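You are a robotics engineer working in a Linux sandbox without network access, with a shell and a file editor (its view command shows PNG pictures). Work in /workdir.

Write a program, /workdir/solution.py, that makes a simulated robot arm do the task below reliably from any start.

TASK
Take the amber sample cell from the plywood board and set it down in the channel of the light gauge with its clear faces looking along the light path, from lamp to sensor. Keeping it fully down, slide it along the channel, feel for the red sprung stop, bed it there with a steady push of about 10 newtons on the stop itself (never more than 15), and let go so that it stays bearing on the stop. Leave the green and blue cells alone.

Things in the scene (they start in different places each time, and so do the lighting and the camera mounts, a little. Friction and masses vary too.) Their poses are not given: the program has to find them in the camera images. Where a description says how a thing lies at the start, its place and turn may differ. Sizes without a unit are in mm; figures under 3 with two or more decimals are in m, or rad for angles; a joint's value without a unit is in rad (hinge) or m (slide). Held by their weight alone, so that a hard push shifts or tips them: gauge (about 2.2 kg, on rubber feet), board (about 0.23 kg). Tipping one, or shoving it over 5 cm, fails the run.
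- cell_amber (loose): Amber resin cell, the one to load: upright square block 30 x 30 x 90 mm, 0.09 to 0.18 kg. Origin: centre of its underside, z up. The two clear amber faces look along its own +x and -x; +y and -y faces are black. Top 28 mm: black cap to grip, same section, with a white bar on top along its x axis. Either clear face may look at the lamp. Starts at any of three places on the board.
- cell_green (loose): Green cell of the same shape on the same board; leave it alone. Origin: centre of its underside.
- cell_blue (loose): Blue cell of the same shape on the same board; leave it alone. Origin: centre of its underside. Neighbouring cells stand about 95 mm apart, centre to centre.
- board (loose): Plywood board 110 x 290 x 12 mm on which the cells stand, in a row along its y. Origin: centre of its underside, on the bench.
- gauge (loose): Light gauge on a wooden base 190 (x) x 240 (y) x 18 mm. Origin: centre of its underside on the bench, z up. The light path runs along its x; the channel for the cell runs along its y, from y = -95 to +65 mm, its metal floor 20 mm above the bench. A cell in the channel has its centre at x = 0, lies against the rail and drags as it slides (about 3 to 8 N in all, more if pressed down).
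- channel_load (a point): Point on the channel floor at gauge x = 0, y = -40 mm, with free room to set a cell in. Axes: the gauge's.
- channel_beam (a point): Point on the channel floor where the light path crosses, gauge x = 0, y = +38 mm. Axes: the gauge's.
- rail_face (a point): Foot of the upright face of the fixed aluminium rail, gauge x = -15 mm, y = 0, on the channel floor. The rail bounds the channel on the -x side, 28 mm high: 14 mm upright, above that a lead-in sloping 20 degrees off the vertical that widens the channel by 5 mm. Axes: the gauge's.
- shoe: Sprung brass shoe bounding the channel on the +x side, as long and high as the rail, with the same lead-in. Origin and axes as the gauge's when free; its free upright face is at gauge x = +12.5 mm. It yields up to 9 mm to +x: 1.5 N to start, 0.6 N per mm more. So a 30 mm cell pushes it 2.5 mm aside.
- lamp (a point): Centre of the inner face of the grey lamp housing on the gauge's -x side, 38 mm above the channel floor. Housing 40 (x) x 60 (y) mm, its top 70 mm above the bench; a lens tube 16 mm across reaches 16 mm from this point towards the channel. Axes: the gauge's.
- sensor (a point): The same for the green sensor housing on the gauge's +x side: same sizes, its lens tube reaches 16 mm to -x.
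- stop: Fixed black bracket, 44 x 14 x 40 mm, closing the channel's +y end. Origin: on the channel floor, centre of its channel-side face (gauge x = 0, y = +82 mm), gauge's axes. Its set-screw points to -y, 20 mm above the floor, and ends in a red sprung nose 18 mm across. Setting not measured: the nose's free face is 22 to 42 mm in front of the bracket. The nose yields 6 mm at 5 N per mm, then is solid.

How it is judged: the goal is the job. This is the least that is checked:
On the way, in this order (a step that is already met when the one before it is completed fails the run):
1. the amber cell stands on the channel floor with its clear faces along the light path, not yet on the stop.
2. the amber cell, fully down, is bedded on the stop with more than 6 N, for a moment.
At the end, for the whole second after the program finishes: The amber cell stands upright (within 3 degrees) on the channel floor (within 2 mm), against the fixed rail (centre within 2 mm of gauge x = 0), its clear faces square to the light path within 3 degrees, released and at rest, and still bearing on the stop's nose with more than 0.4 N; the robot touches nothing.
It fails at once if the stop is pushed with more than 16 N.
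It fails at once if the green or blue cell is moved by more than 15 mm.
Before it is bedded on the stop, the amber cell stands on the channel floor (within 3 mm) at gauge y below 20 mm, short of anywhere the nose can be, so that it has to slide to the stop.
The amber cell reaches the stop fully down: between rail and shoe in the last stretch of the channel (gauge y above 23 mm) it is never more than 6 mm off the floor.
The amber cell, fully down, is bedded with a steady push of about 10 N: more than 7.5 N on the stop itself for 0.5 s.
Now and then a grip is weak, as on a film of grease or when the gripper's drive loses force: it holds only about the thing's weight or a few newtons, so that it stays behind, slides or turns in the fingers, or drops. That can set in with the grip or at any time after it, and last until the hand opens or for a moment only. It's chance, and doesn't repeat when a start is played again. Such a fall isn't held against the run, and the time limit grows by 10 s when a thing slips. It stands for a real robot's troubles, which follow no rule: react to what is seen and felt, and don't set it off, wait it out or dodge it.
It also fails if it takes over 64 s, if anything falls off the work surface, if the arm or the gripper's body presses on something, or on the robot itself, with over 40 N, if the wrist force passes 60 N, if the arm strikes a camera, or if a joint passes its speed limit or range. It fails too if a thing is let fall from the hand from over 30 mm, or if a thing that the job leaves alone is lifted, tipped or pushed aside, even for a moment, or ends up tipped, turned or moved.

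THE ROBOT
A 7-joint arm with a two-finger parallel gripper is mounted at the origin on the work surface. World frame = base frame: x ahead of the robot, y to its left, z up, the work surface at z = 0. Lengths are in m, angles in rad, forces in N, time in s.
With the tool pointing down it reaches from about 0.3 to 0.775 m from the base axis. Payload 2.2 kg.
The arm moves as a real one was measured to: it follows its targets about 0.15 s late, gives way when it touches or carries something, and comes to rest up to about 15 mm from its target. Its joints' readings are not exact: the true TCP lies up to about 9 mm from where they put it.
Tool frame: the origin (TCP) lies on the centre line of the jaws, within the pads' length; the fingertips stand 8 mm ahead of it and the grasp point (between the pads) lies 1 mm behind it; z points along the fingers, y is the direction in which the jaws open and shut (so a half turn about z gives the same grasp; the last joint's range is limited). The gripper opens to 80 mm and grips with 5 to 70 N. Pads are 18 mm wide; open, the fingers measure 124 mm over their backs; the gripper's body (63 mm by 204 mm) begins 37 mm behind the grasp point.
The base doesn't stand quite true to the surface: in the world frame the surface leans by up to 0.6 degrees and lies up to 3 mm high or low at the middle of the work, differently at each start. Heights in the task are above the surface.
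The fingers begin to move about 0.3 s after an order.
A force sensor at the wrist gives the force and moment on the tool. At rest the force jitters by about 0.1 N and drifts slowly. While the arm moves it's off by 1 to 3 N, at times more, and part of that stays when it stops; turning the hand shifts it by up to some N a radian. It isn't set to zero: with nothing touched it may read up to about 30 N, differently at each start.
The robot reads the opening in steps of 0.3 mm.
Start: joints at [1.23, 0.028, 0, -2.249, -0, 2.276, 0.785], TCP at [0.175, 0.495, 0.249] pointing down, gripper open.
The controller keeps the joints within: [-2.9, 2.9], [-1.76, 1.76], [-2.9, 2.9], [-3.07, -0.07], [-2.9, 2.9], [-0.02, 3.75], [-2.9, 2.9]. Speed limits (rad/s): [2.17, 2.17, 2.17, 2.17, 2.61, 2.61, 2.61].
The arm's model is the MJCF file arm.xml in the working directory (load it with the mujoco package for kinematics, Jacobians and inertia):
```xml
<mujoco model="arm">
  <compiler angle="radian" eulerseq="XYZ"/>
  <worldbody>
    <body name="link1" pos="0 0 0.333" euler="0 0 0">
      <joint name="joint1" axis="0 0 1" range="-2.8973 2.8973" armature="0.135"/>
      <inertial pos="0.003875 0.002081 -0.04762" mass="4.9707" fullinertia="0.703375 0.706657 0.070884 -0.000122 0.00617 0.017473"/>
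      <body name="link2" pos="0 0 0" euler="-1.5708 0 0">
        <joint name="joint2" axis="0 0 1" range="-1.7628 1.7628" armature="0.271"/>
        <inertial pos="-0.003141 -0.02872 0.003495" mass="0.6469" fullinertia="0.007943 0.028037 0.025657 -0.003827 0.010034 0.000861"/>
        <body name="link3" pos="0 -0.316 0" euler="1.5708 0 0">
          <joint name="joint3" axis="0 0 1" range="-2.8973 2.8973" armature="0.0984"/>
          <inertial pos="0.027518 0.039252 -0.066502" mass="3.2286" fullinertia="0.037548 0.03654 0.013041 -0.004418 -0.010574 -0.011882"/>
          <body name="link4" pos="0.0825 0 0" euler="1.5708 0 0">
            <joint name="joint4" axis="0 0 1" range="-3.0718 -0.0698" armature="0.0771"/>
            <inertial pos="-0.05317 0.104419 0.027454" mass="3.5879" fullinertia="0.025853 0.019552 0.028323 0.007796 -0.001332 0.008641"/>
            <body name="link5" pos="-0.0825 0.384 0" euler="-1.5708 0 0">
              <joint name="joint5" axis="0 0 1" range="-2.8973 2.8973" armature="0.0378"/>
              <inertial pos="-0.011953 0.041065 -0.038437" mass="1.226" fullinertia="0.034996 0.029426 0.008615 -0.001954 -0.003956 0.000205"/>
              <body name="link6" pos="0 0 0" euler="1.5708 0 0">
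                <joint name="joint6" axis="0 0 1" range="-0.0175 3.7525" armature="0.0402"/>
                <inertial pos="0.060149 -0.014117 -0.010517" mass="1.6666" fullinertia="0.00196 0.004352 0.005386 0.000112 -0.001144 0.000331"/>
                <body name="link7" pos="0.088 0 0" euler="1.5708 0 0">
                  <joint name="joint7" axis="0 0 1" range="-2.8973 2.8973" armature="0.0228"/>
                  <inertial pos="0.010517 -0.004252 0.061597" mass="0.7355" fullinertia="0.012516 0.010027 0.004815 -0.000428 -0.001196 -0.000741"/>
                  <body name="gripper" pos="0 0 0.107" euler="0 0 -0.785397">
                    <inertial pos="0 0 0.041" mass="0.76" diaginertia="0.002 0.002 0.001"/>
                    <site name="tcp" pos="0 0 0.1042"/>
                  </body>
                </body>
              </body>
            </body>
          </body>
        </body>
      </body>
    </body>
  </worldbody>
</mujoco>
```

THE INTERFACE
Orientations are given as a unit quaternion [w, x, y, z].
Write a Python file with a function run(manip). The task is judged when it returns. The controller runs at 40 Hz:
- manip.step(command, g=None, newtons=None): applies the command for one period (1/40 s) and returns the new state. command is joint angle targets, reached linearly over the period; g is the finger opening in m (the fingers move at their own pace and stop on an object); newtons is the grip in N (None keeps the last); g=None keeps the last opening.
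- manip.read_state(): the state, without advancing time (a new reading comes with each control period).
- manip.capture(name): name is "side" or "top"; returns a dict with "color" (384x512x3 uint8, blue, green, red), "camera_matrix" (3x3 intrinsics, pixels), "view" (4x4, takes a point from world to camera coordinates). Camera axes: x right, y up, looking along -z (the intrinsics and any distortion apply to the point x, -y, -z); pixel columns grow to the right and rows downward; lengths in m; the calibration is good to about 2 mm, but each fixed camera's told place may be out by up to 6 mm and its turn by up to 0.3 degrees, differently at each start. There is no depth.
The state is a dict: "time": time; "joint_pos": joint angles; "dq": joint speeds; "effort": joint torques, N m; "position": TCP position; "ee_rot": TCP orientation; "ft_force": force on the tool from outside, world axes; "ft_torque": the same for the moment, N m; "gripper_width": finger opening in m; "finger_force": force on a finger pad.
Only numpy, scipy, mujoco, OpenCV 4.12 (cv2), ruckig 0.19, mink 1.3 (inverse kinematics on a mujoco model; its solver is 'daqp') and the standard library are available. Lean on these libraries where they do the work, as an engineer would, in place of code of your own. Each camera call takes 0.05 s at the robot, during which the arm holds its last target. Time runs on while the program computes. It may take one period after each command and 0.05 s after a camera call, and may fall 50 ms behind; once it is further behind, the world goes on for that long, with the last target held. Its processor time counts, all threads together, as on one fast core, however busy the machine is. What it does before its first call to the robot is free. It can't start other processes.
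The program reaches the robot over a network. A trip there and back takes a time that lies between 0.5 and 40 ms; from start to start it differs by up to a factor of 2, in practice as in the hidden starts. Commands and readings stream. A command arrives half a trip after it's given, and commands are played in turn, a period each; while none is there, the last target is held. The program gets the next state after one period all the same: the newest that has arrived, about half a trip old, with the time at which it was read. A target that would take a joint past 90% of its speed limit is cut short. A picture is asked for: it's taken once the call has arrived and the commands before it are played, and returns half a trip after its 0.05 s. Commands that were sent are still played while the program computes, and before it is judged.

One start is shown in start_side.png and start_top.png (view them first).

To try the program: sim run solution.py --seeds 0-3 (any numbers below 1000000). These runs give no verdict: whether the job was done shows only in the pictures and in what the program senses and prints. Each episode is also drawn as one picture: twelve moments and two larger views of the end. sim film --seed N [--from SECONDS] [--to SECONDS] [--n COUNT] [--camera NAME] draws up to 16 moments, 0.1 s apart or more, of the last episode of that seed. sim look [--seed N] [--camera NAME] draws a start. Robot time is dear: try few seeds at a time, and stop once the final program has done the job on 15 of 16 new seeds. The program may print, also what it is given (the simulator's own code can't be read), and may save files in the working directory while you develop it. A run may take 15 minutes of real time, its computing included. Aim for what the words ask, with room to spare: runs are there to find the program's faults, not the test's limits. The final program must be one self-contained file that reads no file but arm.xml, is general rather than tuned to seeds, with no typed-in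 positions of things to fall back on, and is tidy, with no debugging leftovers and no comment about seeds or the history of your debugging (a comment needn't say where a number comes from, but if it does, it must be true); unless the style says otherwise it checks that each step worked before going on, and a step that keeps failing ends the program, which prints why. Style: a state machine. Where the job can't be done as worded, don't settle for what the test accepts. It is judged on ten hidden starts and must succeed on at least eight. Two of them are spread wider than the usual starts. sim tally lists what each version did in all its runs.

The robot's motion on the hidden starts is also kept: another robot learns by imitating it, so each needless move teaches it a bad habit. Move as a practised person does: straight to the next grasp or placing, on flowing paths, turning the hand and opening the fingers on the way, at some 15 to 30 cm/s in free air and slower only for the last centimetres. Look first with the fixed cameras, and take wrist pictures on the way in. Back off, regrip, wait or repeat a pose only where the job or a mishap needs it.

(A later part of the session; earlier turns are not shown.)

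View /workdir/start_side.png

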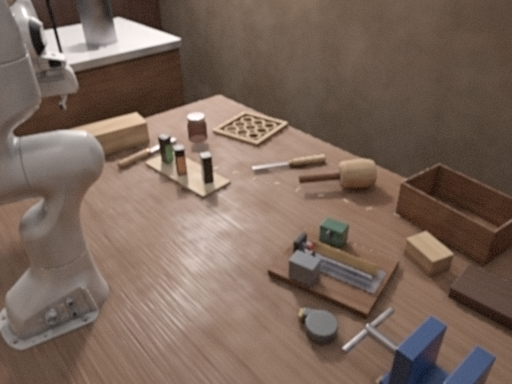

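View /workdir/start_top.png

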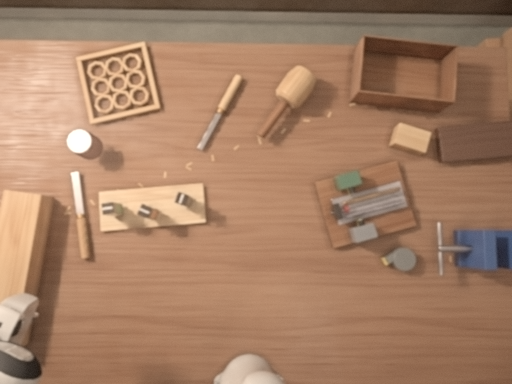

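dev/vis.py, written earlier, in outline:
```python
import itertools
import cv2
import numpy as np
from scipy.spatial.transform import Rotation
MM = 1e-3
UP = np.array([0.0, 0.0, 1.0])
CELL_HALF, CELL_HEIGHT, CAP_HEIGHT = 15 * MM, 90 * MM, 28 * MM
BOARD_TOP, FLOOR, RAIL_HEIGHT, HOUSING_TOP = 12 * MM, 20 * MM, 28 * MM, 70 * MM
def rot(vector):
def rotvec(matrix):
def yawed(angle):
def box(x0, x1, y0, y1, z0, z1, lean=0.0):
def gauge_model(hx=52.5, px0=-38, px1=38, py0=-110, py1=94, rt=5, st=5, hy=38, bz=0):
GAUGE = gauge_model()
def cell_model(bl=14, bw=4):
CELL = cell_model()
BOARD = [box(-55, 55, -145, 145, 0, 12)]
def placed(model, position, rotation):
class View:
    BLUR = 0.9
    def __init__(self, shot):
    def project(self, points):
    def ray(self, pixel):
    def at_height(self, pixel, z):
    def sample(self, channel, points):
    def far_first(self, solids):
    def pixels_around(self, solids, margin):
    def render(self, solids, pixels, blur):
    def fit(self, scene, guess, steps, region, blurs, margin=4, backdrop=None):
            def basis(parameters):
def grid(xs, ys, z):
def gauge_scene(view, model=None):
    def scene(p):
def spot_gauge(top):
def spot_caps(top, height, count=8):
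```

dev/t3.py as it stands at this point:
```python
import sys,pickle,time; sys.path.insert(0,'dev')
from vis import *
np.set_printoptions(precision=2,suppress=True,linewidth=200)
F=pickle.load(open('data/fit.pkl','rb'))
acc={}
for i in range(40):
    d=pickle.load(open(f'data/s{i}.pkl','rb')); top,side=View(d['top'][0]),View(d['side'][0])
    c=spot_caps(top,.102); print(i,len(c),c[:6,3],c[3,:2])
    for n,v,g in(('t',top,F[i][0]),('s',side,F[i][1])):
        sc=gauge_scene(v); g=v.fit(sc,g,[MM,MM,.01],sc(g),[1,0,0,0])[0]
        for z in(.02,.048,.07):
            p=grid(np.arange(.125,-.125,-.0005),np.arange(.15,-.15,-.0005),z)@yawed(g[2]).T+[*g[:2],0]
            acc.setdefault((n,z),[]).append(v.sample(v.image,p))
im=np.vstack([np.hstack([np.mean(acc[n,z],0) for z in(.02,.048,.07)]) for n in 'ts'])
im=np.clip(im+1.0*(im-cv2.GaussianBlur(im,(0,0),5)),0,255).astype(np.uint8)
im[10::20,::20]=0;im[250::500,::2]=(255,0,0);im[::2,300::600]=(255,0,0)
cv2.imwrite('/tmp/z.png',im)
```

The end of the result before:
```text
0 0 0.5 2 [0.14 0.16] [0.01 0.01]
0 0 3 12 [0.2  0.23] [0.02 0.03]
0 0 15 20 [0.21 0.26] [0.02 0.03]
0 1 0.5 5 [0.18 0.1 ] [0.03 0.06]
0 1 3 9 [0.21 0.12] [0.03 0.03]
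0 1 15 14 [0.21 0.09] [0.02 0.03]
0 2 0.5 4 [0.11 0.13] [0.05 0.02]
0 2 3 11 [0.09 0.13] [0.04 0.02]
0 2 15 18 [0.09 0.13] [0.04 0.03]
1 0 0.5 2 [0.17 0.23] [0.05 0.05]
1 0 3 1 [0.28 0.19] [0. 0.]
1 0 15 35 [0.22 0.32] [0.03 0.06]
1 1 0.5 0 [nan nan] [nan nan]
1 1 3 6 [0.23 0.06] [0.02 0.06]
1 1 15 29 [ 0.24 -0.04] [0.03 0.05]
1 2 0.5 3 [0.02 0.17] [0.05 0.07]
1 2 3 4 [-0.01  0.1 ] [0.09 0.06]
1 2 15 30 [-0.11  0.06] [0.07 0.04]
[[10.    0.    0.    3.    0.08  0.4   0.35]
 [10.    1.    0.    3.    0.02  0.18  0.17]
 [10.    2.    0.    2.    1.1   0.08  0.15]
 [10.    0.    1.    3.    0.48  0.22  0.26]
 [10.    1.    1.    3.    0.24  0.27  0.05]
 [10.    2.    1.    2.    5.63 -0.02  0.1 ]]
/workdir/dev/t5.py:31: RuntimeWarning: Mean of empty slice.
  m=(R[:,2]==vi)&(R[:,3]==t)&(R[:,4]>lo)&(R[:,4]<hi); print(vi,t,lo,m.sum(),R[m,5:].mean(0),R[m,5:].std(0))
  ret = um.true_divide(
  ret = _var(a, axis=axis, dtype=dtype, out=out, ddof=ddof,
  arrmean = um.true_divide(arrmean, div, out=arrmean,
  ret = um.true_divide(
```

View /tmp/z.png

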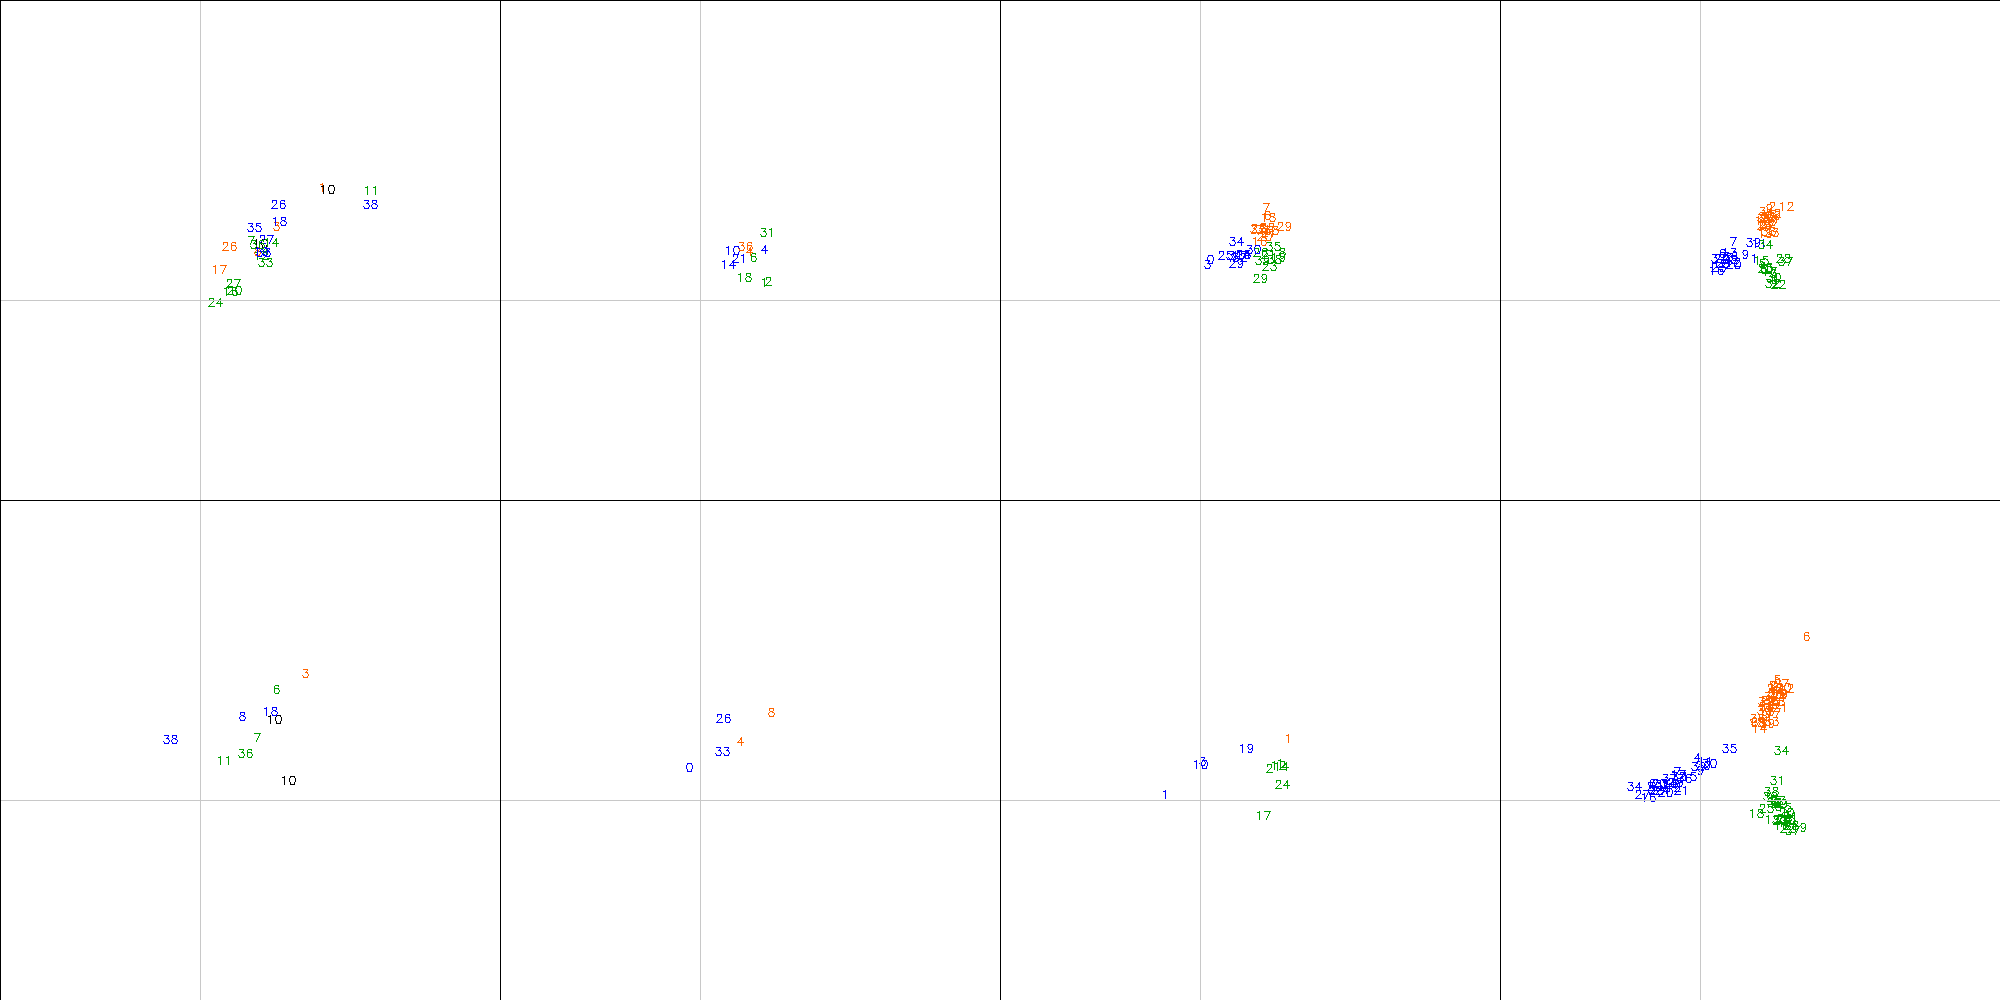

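```bash
cd /workdir; cat dev/vis.py > dev/ident.py; cat >> dev/ident.py <<'E'
import mujoco,pickle
M=mujoco.MjModel.from_xml_path('arm.xml');Dt=mujoco.MjData(M)
def fk(q):
    Dt.qpos[:]=q;mujoco.mj_kinematics(M,Dt);mujoco.mj_comPos(M,Dt);J=np.zeros((6,7));mujoco.mj_jacSite(M,Dt,J[:3],J[3:],0)
    return Dt.site_xpos[0].copy(),Dt.site_xmat[0].reshape(3,3).copy(),J
def ik(q,p,R):
    q=q.copy()
    for _ in range(3):
        a,B,J=fk(q);Ji=np.linalg.pinv(J);q+=Ji@np.r_[p-a,rotvec(R@B.T)]-(np.eye(7)-Ji@J)[:,2]*q[2]
    return q
def run(manip):
    top=View(manip.capture('top'));s=manip.read_state();q=s['joint_pos'].copy();p,R,_=fk(q);L=[];S=[]
    down=lambda y:yawed(y)@np.diag([1,-1,-1])
    def go(p1,R1,T,tag,lin=False,stop=None,g=None):
        nonlocal p,R,q,s
        p0,R0=p,R;w=rotvec(R1@R0.T);n=int(T*40)
        for i in range(1,n+1):
            u=i/n;u=u if lin else u**3*(10-15*u+6*u*u);p=p0+(np.array(p1)-p0)*u;R=rot(w*u)@R0;q=ik(q,p,R);s=manip.step(q,g);L.append(dict(s,cmd=q,ref=p,tag=tag))
            if stop and stop():break
    S.append((s,manip.capture('side'),manip.capture('top')))
    go([.55,.15,.15],down(0),2,'go');go(p,R,.7,'hold');S.append((s,manip.capture('side'),manip.capture('top')))
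    go(p,down(1.2),1.2,'turn');go(p,R,.5,'hold');S.append((s,manip.capture('side'),manip.capture('top')))
    go(p,down(-.8),1.6,'turn');go(p,R,.5,'hold');S.append((s,manip.capture('side'),manip.capture('top')))
    go([.55,-.28,.15],down(0),2,'go',g=.03);go(p,R,.7,'hold');S.append((s,manip.capture('side'),manip.capture('top')))
    for ax in range(3):
        for sg in(1,-1): go(p+sg*.015*np.eye(3)[ax],R,1.5,'ramp',True);go(p,R,.4,'hold')
    go([.42,0,.03],down(0),2,'go',g=0);go(p,R,.5,'hold');f0=s['ft_force']
    go(p-[0,0,.07],R,5,'press',True,lambda:s['ft_force'][2]-f0[2]>20);go(p,R,.6,'hold');go(p+[0,0,.04],R,3,'up',True)
    pickle.dump((L,S),open('data/ident.pkl','wb'))
E
sim run dev/ident.py --seeds 3; python3 -c "import matplotlib; print(matplotlib.__version__)"
cat > dev/plot.py <<'E'
import numpy as np,cv2
COL=[(0,0,220),(0,150,0),(220,0,0),(0,150,200),(200,0,200),(150,150,0),(0,0,0)]
def plot(t,panels,fn,tags=None,W=1800,H=230):
    ims=[];t=np.array(t);X=60+(t-t[0])/(t[-1]-t[0])*(W-70)
    for name,y,*lim in panels:
        y=np.array(y,float).reshape(len(t),-1);lo,hi=lim if lim else(y.min(),y.max()+1e-9);im=np.full((H,W,3),255,np.uint8)
        Y=lambda v:H-8-(np.clip(v,lo,hi)-lo)/(hi-lo)*(H-16)
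        st=10**np.floor(np.log10((hi-lo)/2.));st*=1 if (hi-lo)/st<11 else 2
        for v in np.arange(np.ceil(lo/st)*st,hi,st):
            cv2.line(im,(60,int(Y(v))),(W,int(Y(v))),(215,)*3);cv2.putText(im,'%g'%round(v,5),(2,int(Y(v))+4),0,.4,0)
        for v in np.arange(np.ceil(t[0]),t[-1]):
            x=int(np.interp(v,t,X));cv2.line(im,(x,0),(x,H),(225,)*3);cv2.putText(im,'%d'%v,(x,H-2),0,.35,0)
        if tags is not None:
            for i in range(len(t)):
                if i==0 or tags[i]!=tags[i-1]:
                    cv2.line(im,(int(X[i]),0),(int(X[i]),H),(140,)*3)
                    if not ims:cv2.putText(im,tags[i],(int(X[i]),32),0,.4,0)
        for k in range(y.shape[1]):cv2.polylines(im,[np.c_[X,Y(y[:,k])].round().astype(np.int32)],False,COL[k],1,cv2.LINE_AA)
        cv2.putText(im,name,(70,14),0,.5,0);im[-1]=0;ims.append(im)
    cv2.imwrite(fn,np.vstack(ims))
E
python3 - <<'E'
import sys;sys.path.insert(0,'dev')
from plot import *;from vis import *;import pickle
L,S=pickle.load(open('data/ident.pkl','rb'));g=lambda k:np.array([l[k] for l in L])
plot(g('time'),[('pos-ref mm',(g('position')-g('ref'))*1e3,-15,20),('q-cmd mrad',(g('joint_pos')-g('cmd'))*1e3,-30,30),('vel mm/s',np.gradient(g('position'),axis=0)*4e4,-25,25),('F',g('ft_force')-g('ft_force')[0],-6,24),('T',g('ft_torque')-g('ft_torque')[0]),('w',g('gripper_width')*1e3)],'/tmp/p.png',g('tag'),H=290)
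rows=[[],[]]
for s,a,b in S:
    for r,c in zip(rows,(a,b)):
        v=View(c);u=v.project(s['position']+[0,0,.04]);k=4;M=np.array([[k,0,200-k*u[0]],[0,k,240-k*u[1]]]);im=cv2.warpAffine(c['color'],M,(400,480),flags=cv2.INTER_CUBIC)
        R=Rotation.from_quat(s['ee_rot'],scalar_first=True).as_matrix();w=s['gripper_width']*500
        for so in placed([box(-9,9,w,w+10,-10,8),box(-9,9,-w-10,-w,-10,8),box(-31.5,31.5,-102,102,-104,-38)],s['position'],R):
            for q in v.project(so.reshape(-1,3)):cv2.circle(im,tuple((M@[*q,1]).round().astype(int)),1,(255,0,255),-1)
        r.append(im)
cv2.imwrite('/tmp/z.png',np.vstack([np.hstack(r) for r in rows]))
E
```

View /tmp/p.png

View /tmp/z.png

```text
seed 3: ran (31.46 s)
  peaks (forces smoothed over 0.04 s; joint_speed as a share of its limit): {'wrist_N': 22.55, 'joint_speed': 0.83}
seed 3 drawn, picture: /workdir/pics/film_41_3.png
1 run
Traceback (most recent call last):
  File "<string>", line 1, in <module>
    import matplotlib; print(matplotlib.__version__)
    ^^^^^^^^^^^^^^^^^
ModuleNotFoundError: No module named 'matplotlib'
```

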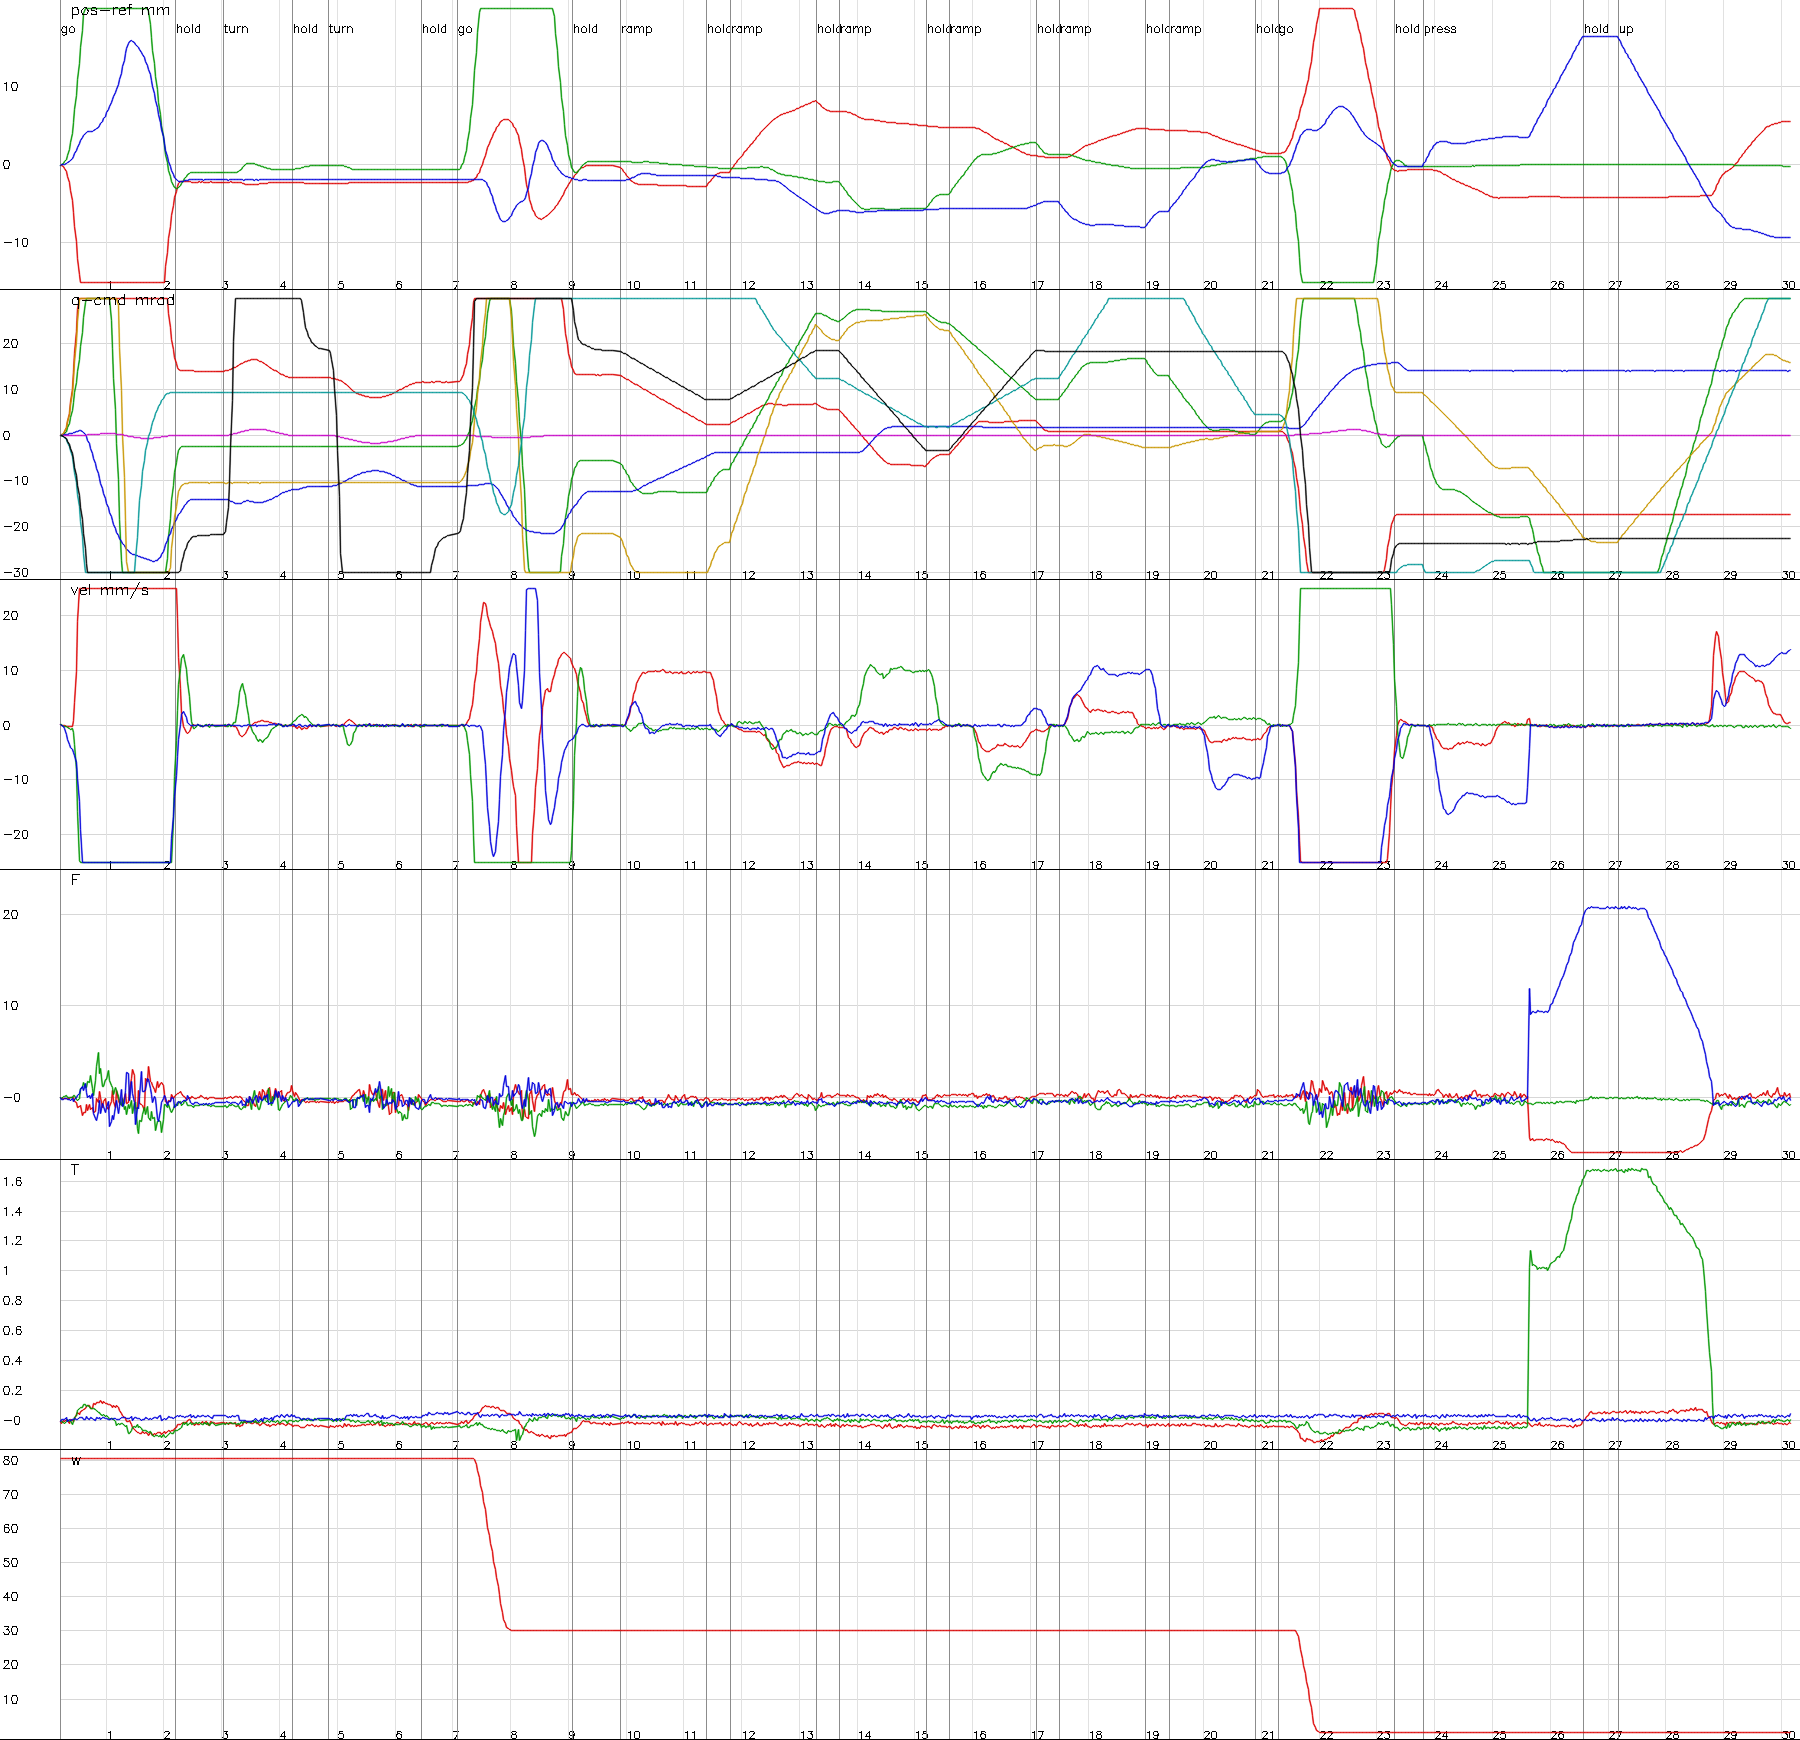

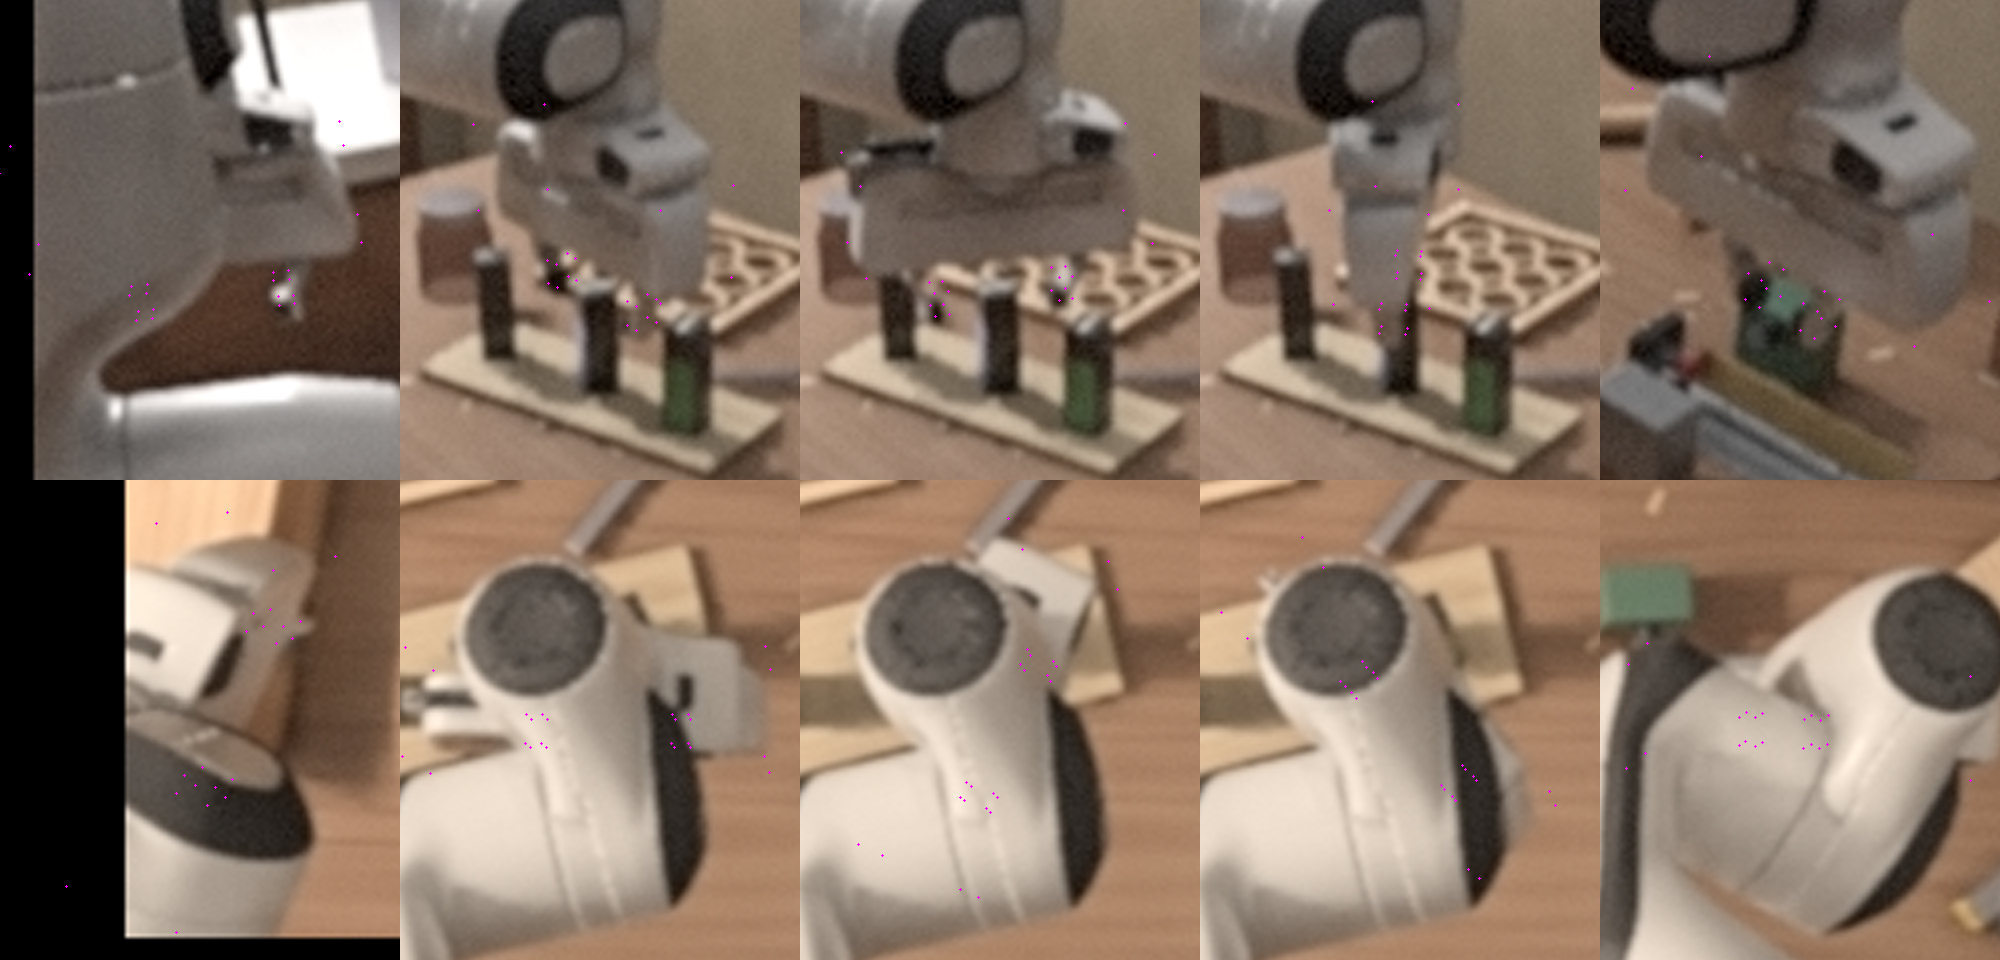

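```bash
cd /workdir; cat > dev/fitarm.py <<'E'
import sys;sys.path.insert(0,'dev')
from ident import *;from plot import *
np.set_printoptions(precision=3,suppress=True,linewidth=200)
L,S=pickle.load(open('data/ident.pkl','rb'));g=lambda k:np.array([l[k] for l in L])
t,q,dq,tau,cmd=g('time'),g('joint_pos'),g('dq'),g('effort'),g('cmd');n=len(t)
print(np.unique(np.diff(t).round(4),return_counts=True))
G=[];Js=[];Rs=[];In=[];ddq=np.gradient(dq,t,axis=0)
for i in range(n):
    p,R,J=fk(q[i]);Dt.qvel[:]=dq[i];mujoco.mj_forward(M,Dt);G.append(Dt.qfrc_bias.copy());Js.append(J);Rs.append(R);r=np.zeros(7);mujoco.mj_mulM(M,Dt,r,ddq[i]);In.append(r)
G=np.array(G);Js=np.array(Js);Rs=np.array(Rs);In=np.array(In)
def Jat(off):
    J=Js.copy();J[:,:3]+=np.cross(Js[:,3:],(-off*Rs[:,:,2])[:,:,None],axis=1);return J
res=[]
for off in(0,.05,.1042,.15,.2112):
  J=Jat(off)
  for dl in np.arange(0,3.1,.25):
    qd=np.array([np.interp(np.arange(n)-dl,np.arange(n),c) for c in cmd.T]).T;e=qd-q
    cols=[]
    for v in(e,-dq):
        cols+=[v*np.eye(7)[j] for j in range(7)]+[J[:,k]*(J[:,k]*v).sum(1,keepdims=True) for k in range(6)]
    cols+=[np.ones((n,1))*np.eye(7)[j] for j in range(7)]+[Js[:,2]]
    A=np.array(cols).reshape(len(cols),-1).T;y=(tau-G).ravel();x=np.linalg.lstsq(A,y,rcond=None)[0];res.append(((A@x-y).std(),off,dl,x))
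res.sort(key=lambda r:r[0])
for r in res[:4]:print(r[:3],r[3][:7],r[3][7:13],r[3][13:20],r[3][20:26],r[3][26:],sep='\n  ')
fr=tau-G-In
plot(t,[(f'fr{j+1}, dq*10',np.c_[fr[:,j],dq[:,j]*10],-2.5,2.5) for j in range(7)],'/tmp/p.png')
E
python3 dev/fitarm.py
```

View /tmp/p.png

```text
(array([0.025, 0.15 ]), array([1174,    4]))
(np.float64(0.07908318216631538), 0.1042, np.float64(3.0))
  [35.537 30.081 56.896 24.952 35.417 24.353 11.993]
  [733.852 725.675 727.298  12.165  16.995  11.402]
  [ 4.747  6.708  5.517  5.391 -4.184  1.946  1.211]
  [39.763 40.11  40.922  2.438  0.692  1.64 ]
  [-0.121  0.621 -0.069 -0.696 -0.006 -0.206 -0.066  1.205]
(np.float64(0.08505437503862379), 0.1042, np.float64(2.75))
  [35.529 30.382 56.73  25.788 26.741 24.22  12.089]
  [711.03  689.139 718.801  12.028  17.071  10.778]
  [ 4.963  6.82   5.539  5.492 -4.074  2.128  1.296]
  [42.978 41.863 44.67   2.352  0.559  1.619]
  [-0.122  0.656 -0.07  -0.719 -0.005 -0.212 -0.066  1.284]
(np.float64(0.09237001423741223), 0.05, np.float64(3.0))
  [42.624 29.173 48.469 29.843 36.518 25.516 12.519]
  [600.594 661.078 753.707  12.358   8.341  10.462]
  [ 5.036  5.877 -0.448  5.3   -4.571  1.638  1.281]
  [32.82  36.963 44.551  4.18   1.401  1.506]
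  [-0.165  0.623 -0.121 -0.71  -0.012 -0.204 -0.069  1.166]
(np.float64(0.09438826396217599), 0.05, np.float64(2.75))
  [42.328 29.511 48.695 30.178 29.488 25.419 12.538]
  [587.228 630.505 745.293  12.23    8.468   9.984]
  [ 5.281  5.996 -0.22   5.418 -4.449  1.829  1.359]
  [35.791 38.705 48.506  4.077  1.258  1.5  ]
  [-0.163  0.65  -0.118 -0.728 -0.011 -0.209 -0.068  1.232]
```

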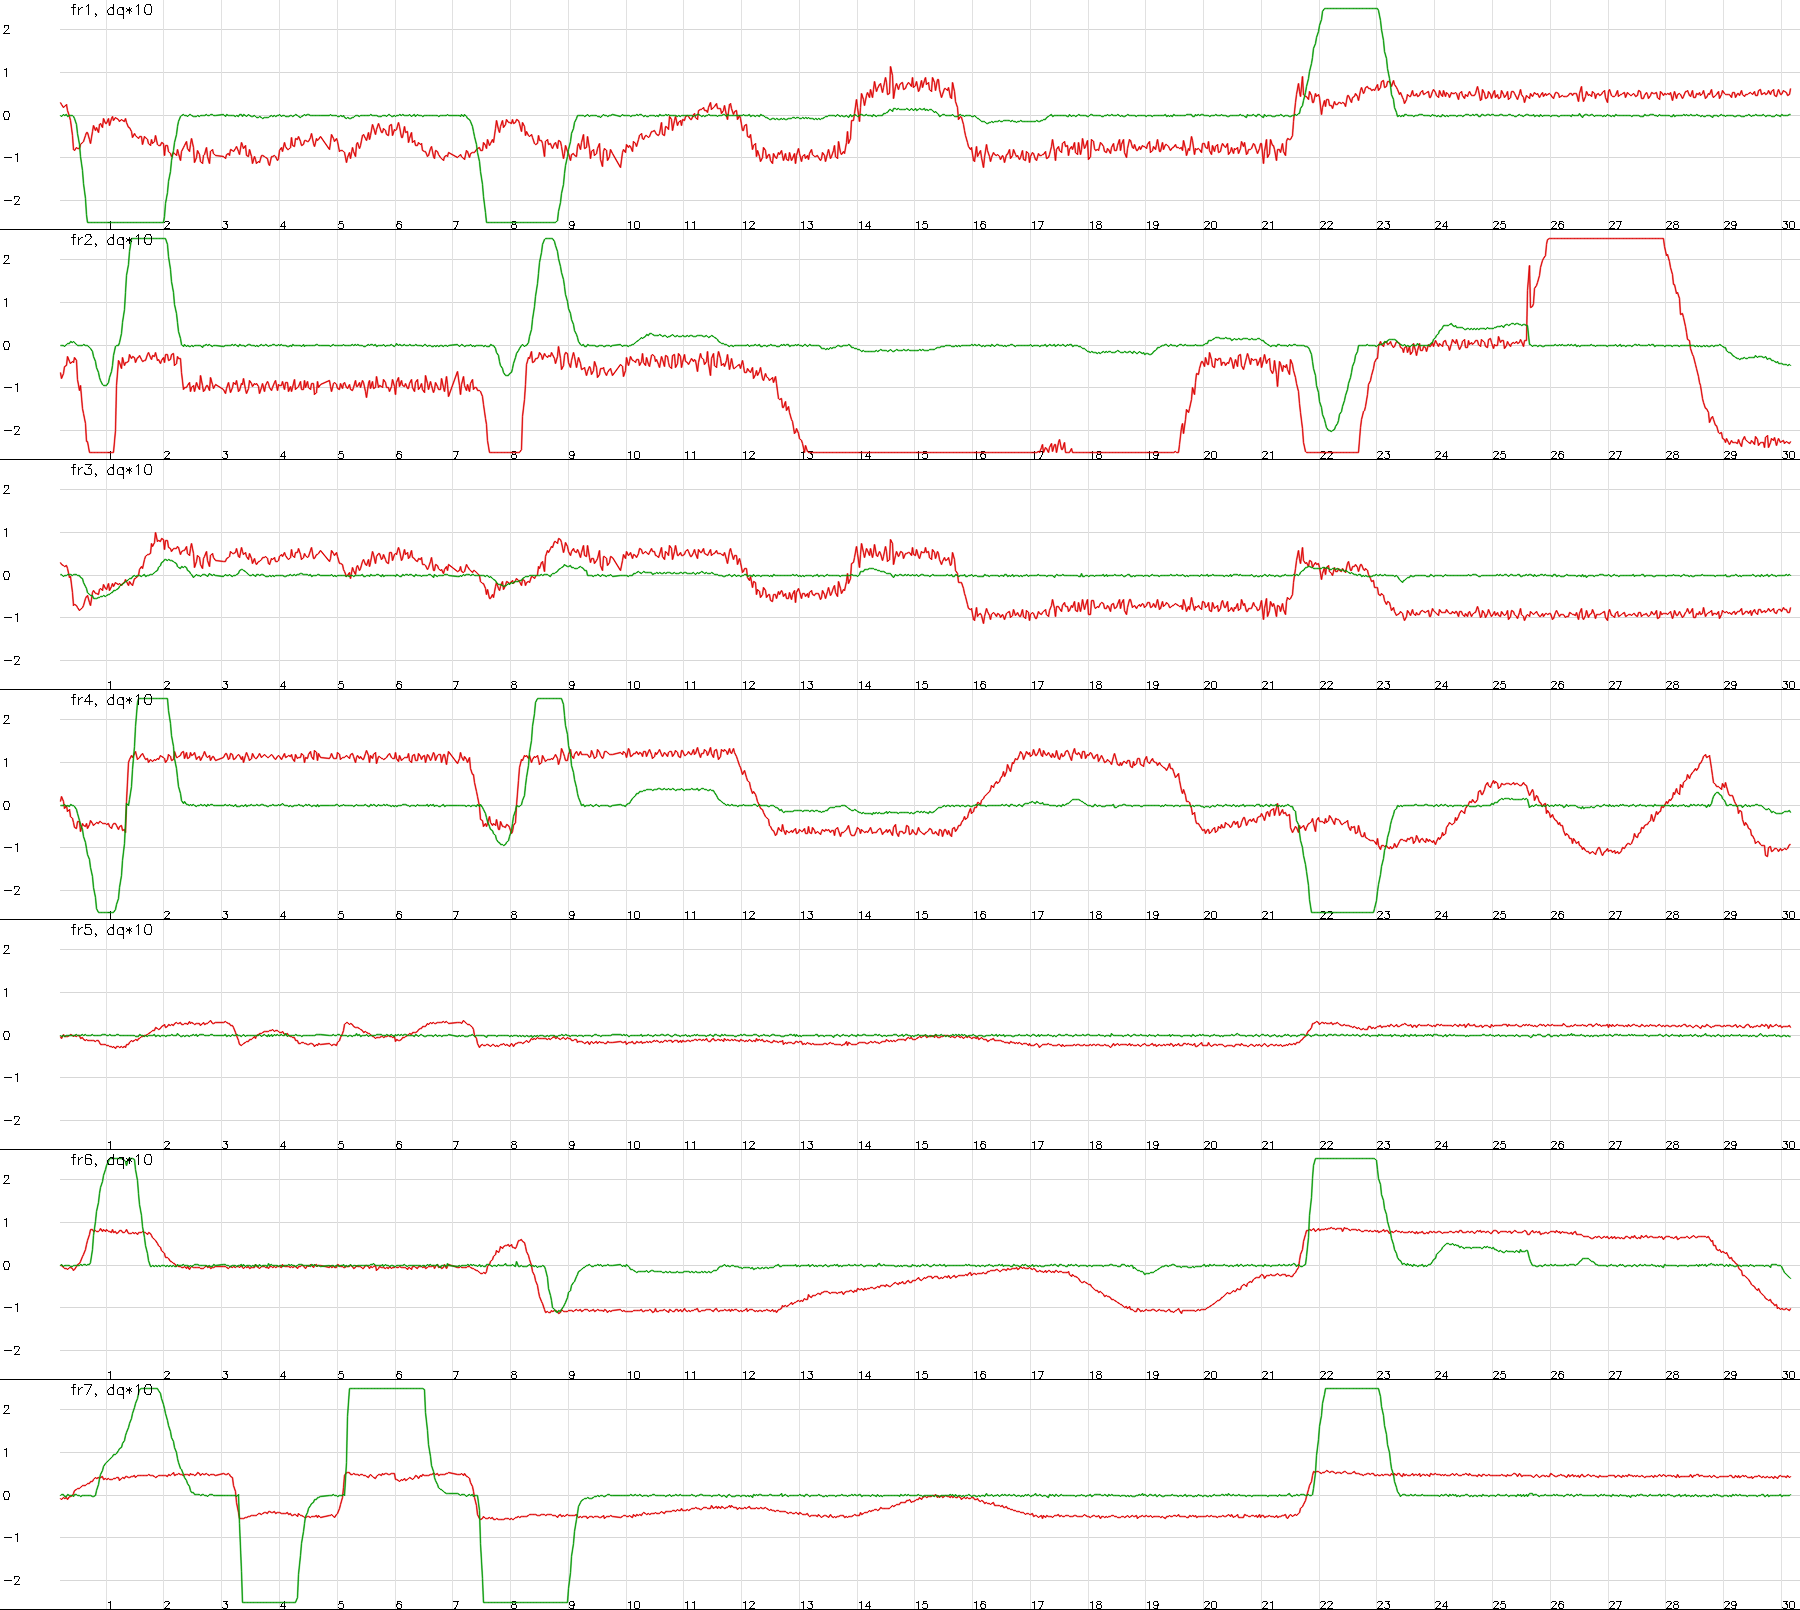

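```bash
cd /workdir; sed -n '1,/^    J=Js.copy/p' dev/fitarm.py > dev/fit2.py; cat >> dev/fit2.py <<'E'
J=Jat(.1042);JT=J.transpose(0,2,1)
K=np.diag([40,30,50,25,35,25,10])+JT@np.diag([750]*3+[15]*3)@J;D=np.diag([4,6,5,5,3,2,1])+JT@np.diag([37]*3+[2]*3)@J
best=None
for dl in np.arange(2,4.6,.2):
    qd=np.array([np.interp(np.arange(n)-dl,np.arange(n),c) for c in cmd.T]).T
    u=(K@(qd-q)[...,None]-D@dq[...,None])[...,0];r=(tau-G-u);print(round(dl,1),r.std(0))
    if best is None or r.std(0)[0]<best[0]:best=(r.std(0)[0],u)
u=best[1]-In
for j in range(7):
    m=t<25;print(j+1,[(round(np.median(u[k,j]),2),round(u[k,j].std(),2)) for k in(m&(dq[:,j]>.008)&(dq[:,j]<.3),m&(dq[:,j]<-.008)&(dq[:,j]>-.3)) if k.any()])
f=g('ft_force');m=g('ft_torque');a=(t>26.7)&(t<27.4);b=(t>24)&(t<25);print(f[a].mean(0)-f[b].mean(0),m[a].mean(0)-m[b].mean(0),Rs[a][0][:,2],g('position')[a][0])
for s,a,b in S[1:]:
    v=View(b);R=Rotation.from_quat(s['ee_rot'],scalar_first=True).as_matrix();u=v.project(s['position']-R[:,2]*.26)
    gr=v.image.mean(2)
    for it in range(3):
        an=np.arange(48)*np.pi/24;rr=np.arange(12,23,.25);d=np.c_[np.cos(an),np.sin(an)];P=(u+d[:,None]*rr[:,None]).astype(np.float32)
        e=rr[np.gradient(cv2.remap(gr,P[...,0],P[...,1],cv2.INTER_CUBIC),axis=1).argmax(1)];x=np.linalg.lstsq(np.c_[d,np.ones(48)],e,rcond=None)[0];u=u+x[:2]
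    print(u,x[2],x[2]/435*-(v.pose[2]@[*(s['position']-R[:,2]*.26),1]),[((v.at_height(u,(s['position']-R[:,2]*h)[2])-(s['position']-R[:,2]*h))*1e3)[:2] for h in(.25,.26,.27)])
E
python3 dev/fit2.py
```

```text
(array([0.025, 0.15 ]), array([1174,    4]))
2.0 [1.766 0.364 1.376 0.63  0.17  0.075 0.347]
2.2 [1.513 0.306 1.162 0.54  0.143 0.066 0.288]
2.4 [1.26  0.25  0.949 0.45  0.116 0.057 0.229]
2.6 [1.008 0.196 0.736 0.362 0.09  0.05  0.171]
2.8 [0.758 0.147 0.525 0.277 0.064 0.043 0.114]
3.0 [0.51  0.111 0.32  0.2   0.041 0.037 0.061]
3.2 [0.275 0.101 0.145 0.141 0.028 0.034 0.039]
3.4 [0.141 0.124 0.178 0.131 0.037 0.033 0.08 ]
3.6 [0.305 0.167 0.367 0.178 0.059 0.036 0.136]
3.8 [0.543 0.218 0.574 0.252 0.084 0.04  0.193]
4.0 [0.791 0.273 0.785 0.336 0.11  0.047 0.252]
4.2 [1.04  0.329 0.997 0.423 0.137 0.054 0.311]
4.4 [1.292 0.387 1.21  0.512 0.164 0.063 0.37 ]
1 [(np.float64(0.86), np.float64(0.23)), (np.float64(-0.71), np.float64(0.15))]
2 [(np.float64(-0.22), np.float64(0.19)), (np.float64(-3.03), np.float64(0.21))]
3 [(np.float64(0.55), np.float64(0.36)), (np.float64(0.34), np.float64(0.46))]
4 [(np.float64(1.43), np.float64(0.2)), (np.float64(-0.32), np.float64(0.17))]
5 []
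6 [(np.float64(0.88), np.float64(0.07)), (np.float64(-0.96), np.float64(0.02))]
7 [(np.float64(0.52), np.float64(0.05)), (np.float64(-0.42), np.float64(0.02))]
[-7.619  0.536 21.071] [ 0.073  1.721 -0.027] [-0.014  0.006 -1.   ] [0.416 0.    0.008]
[180.51  142.457] 16.895833333333332 0.03218246369991036 [array([8.026, 2.278]), array([5.815, 0.412]), array([ 3.604, -1.454])]
[180.178 142.528] 16.916666666666668 0.03222017917007938 [array([8.002, 2.304]), array([5.792, 0.439]), array([ 3.581, -1.426])]
[180.502 142.518] 16.932291666666664 0.03224972578060207 [array([7.89 , 2.178]), array([5.68 , 0.321]), array([ 3.469, -1.537])]
[411.287 148.68 ] 17.208333333333332 0.03255401420257721 [array([  6.929, -14.749]), array([  4.905, -11.335]), array([ 2.881, -7.922])]
```

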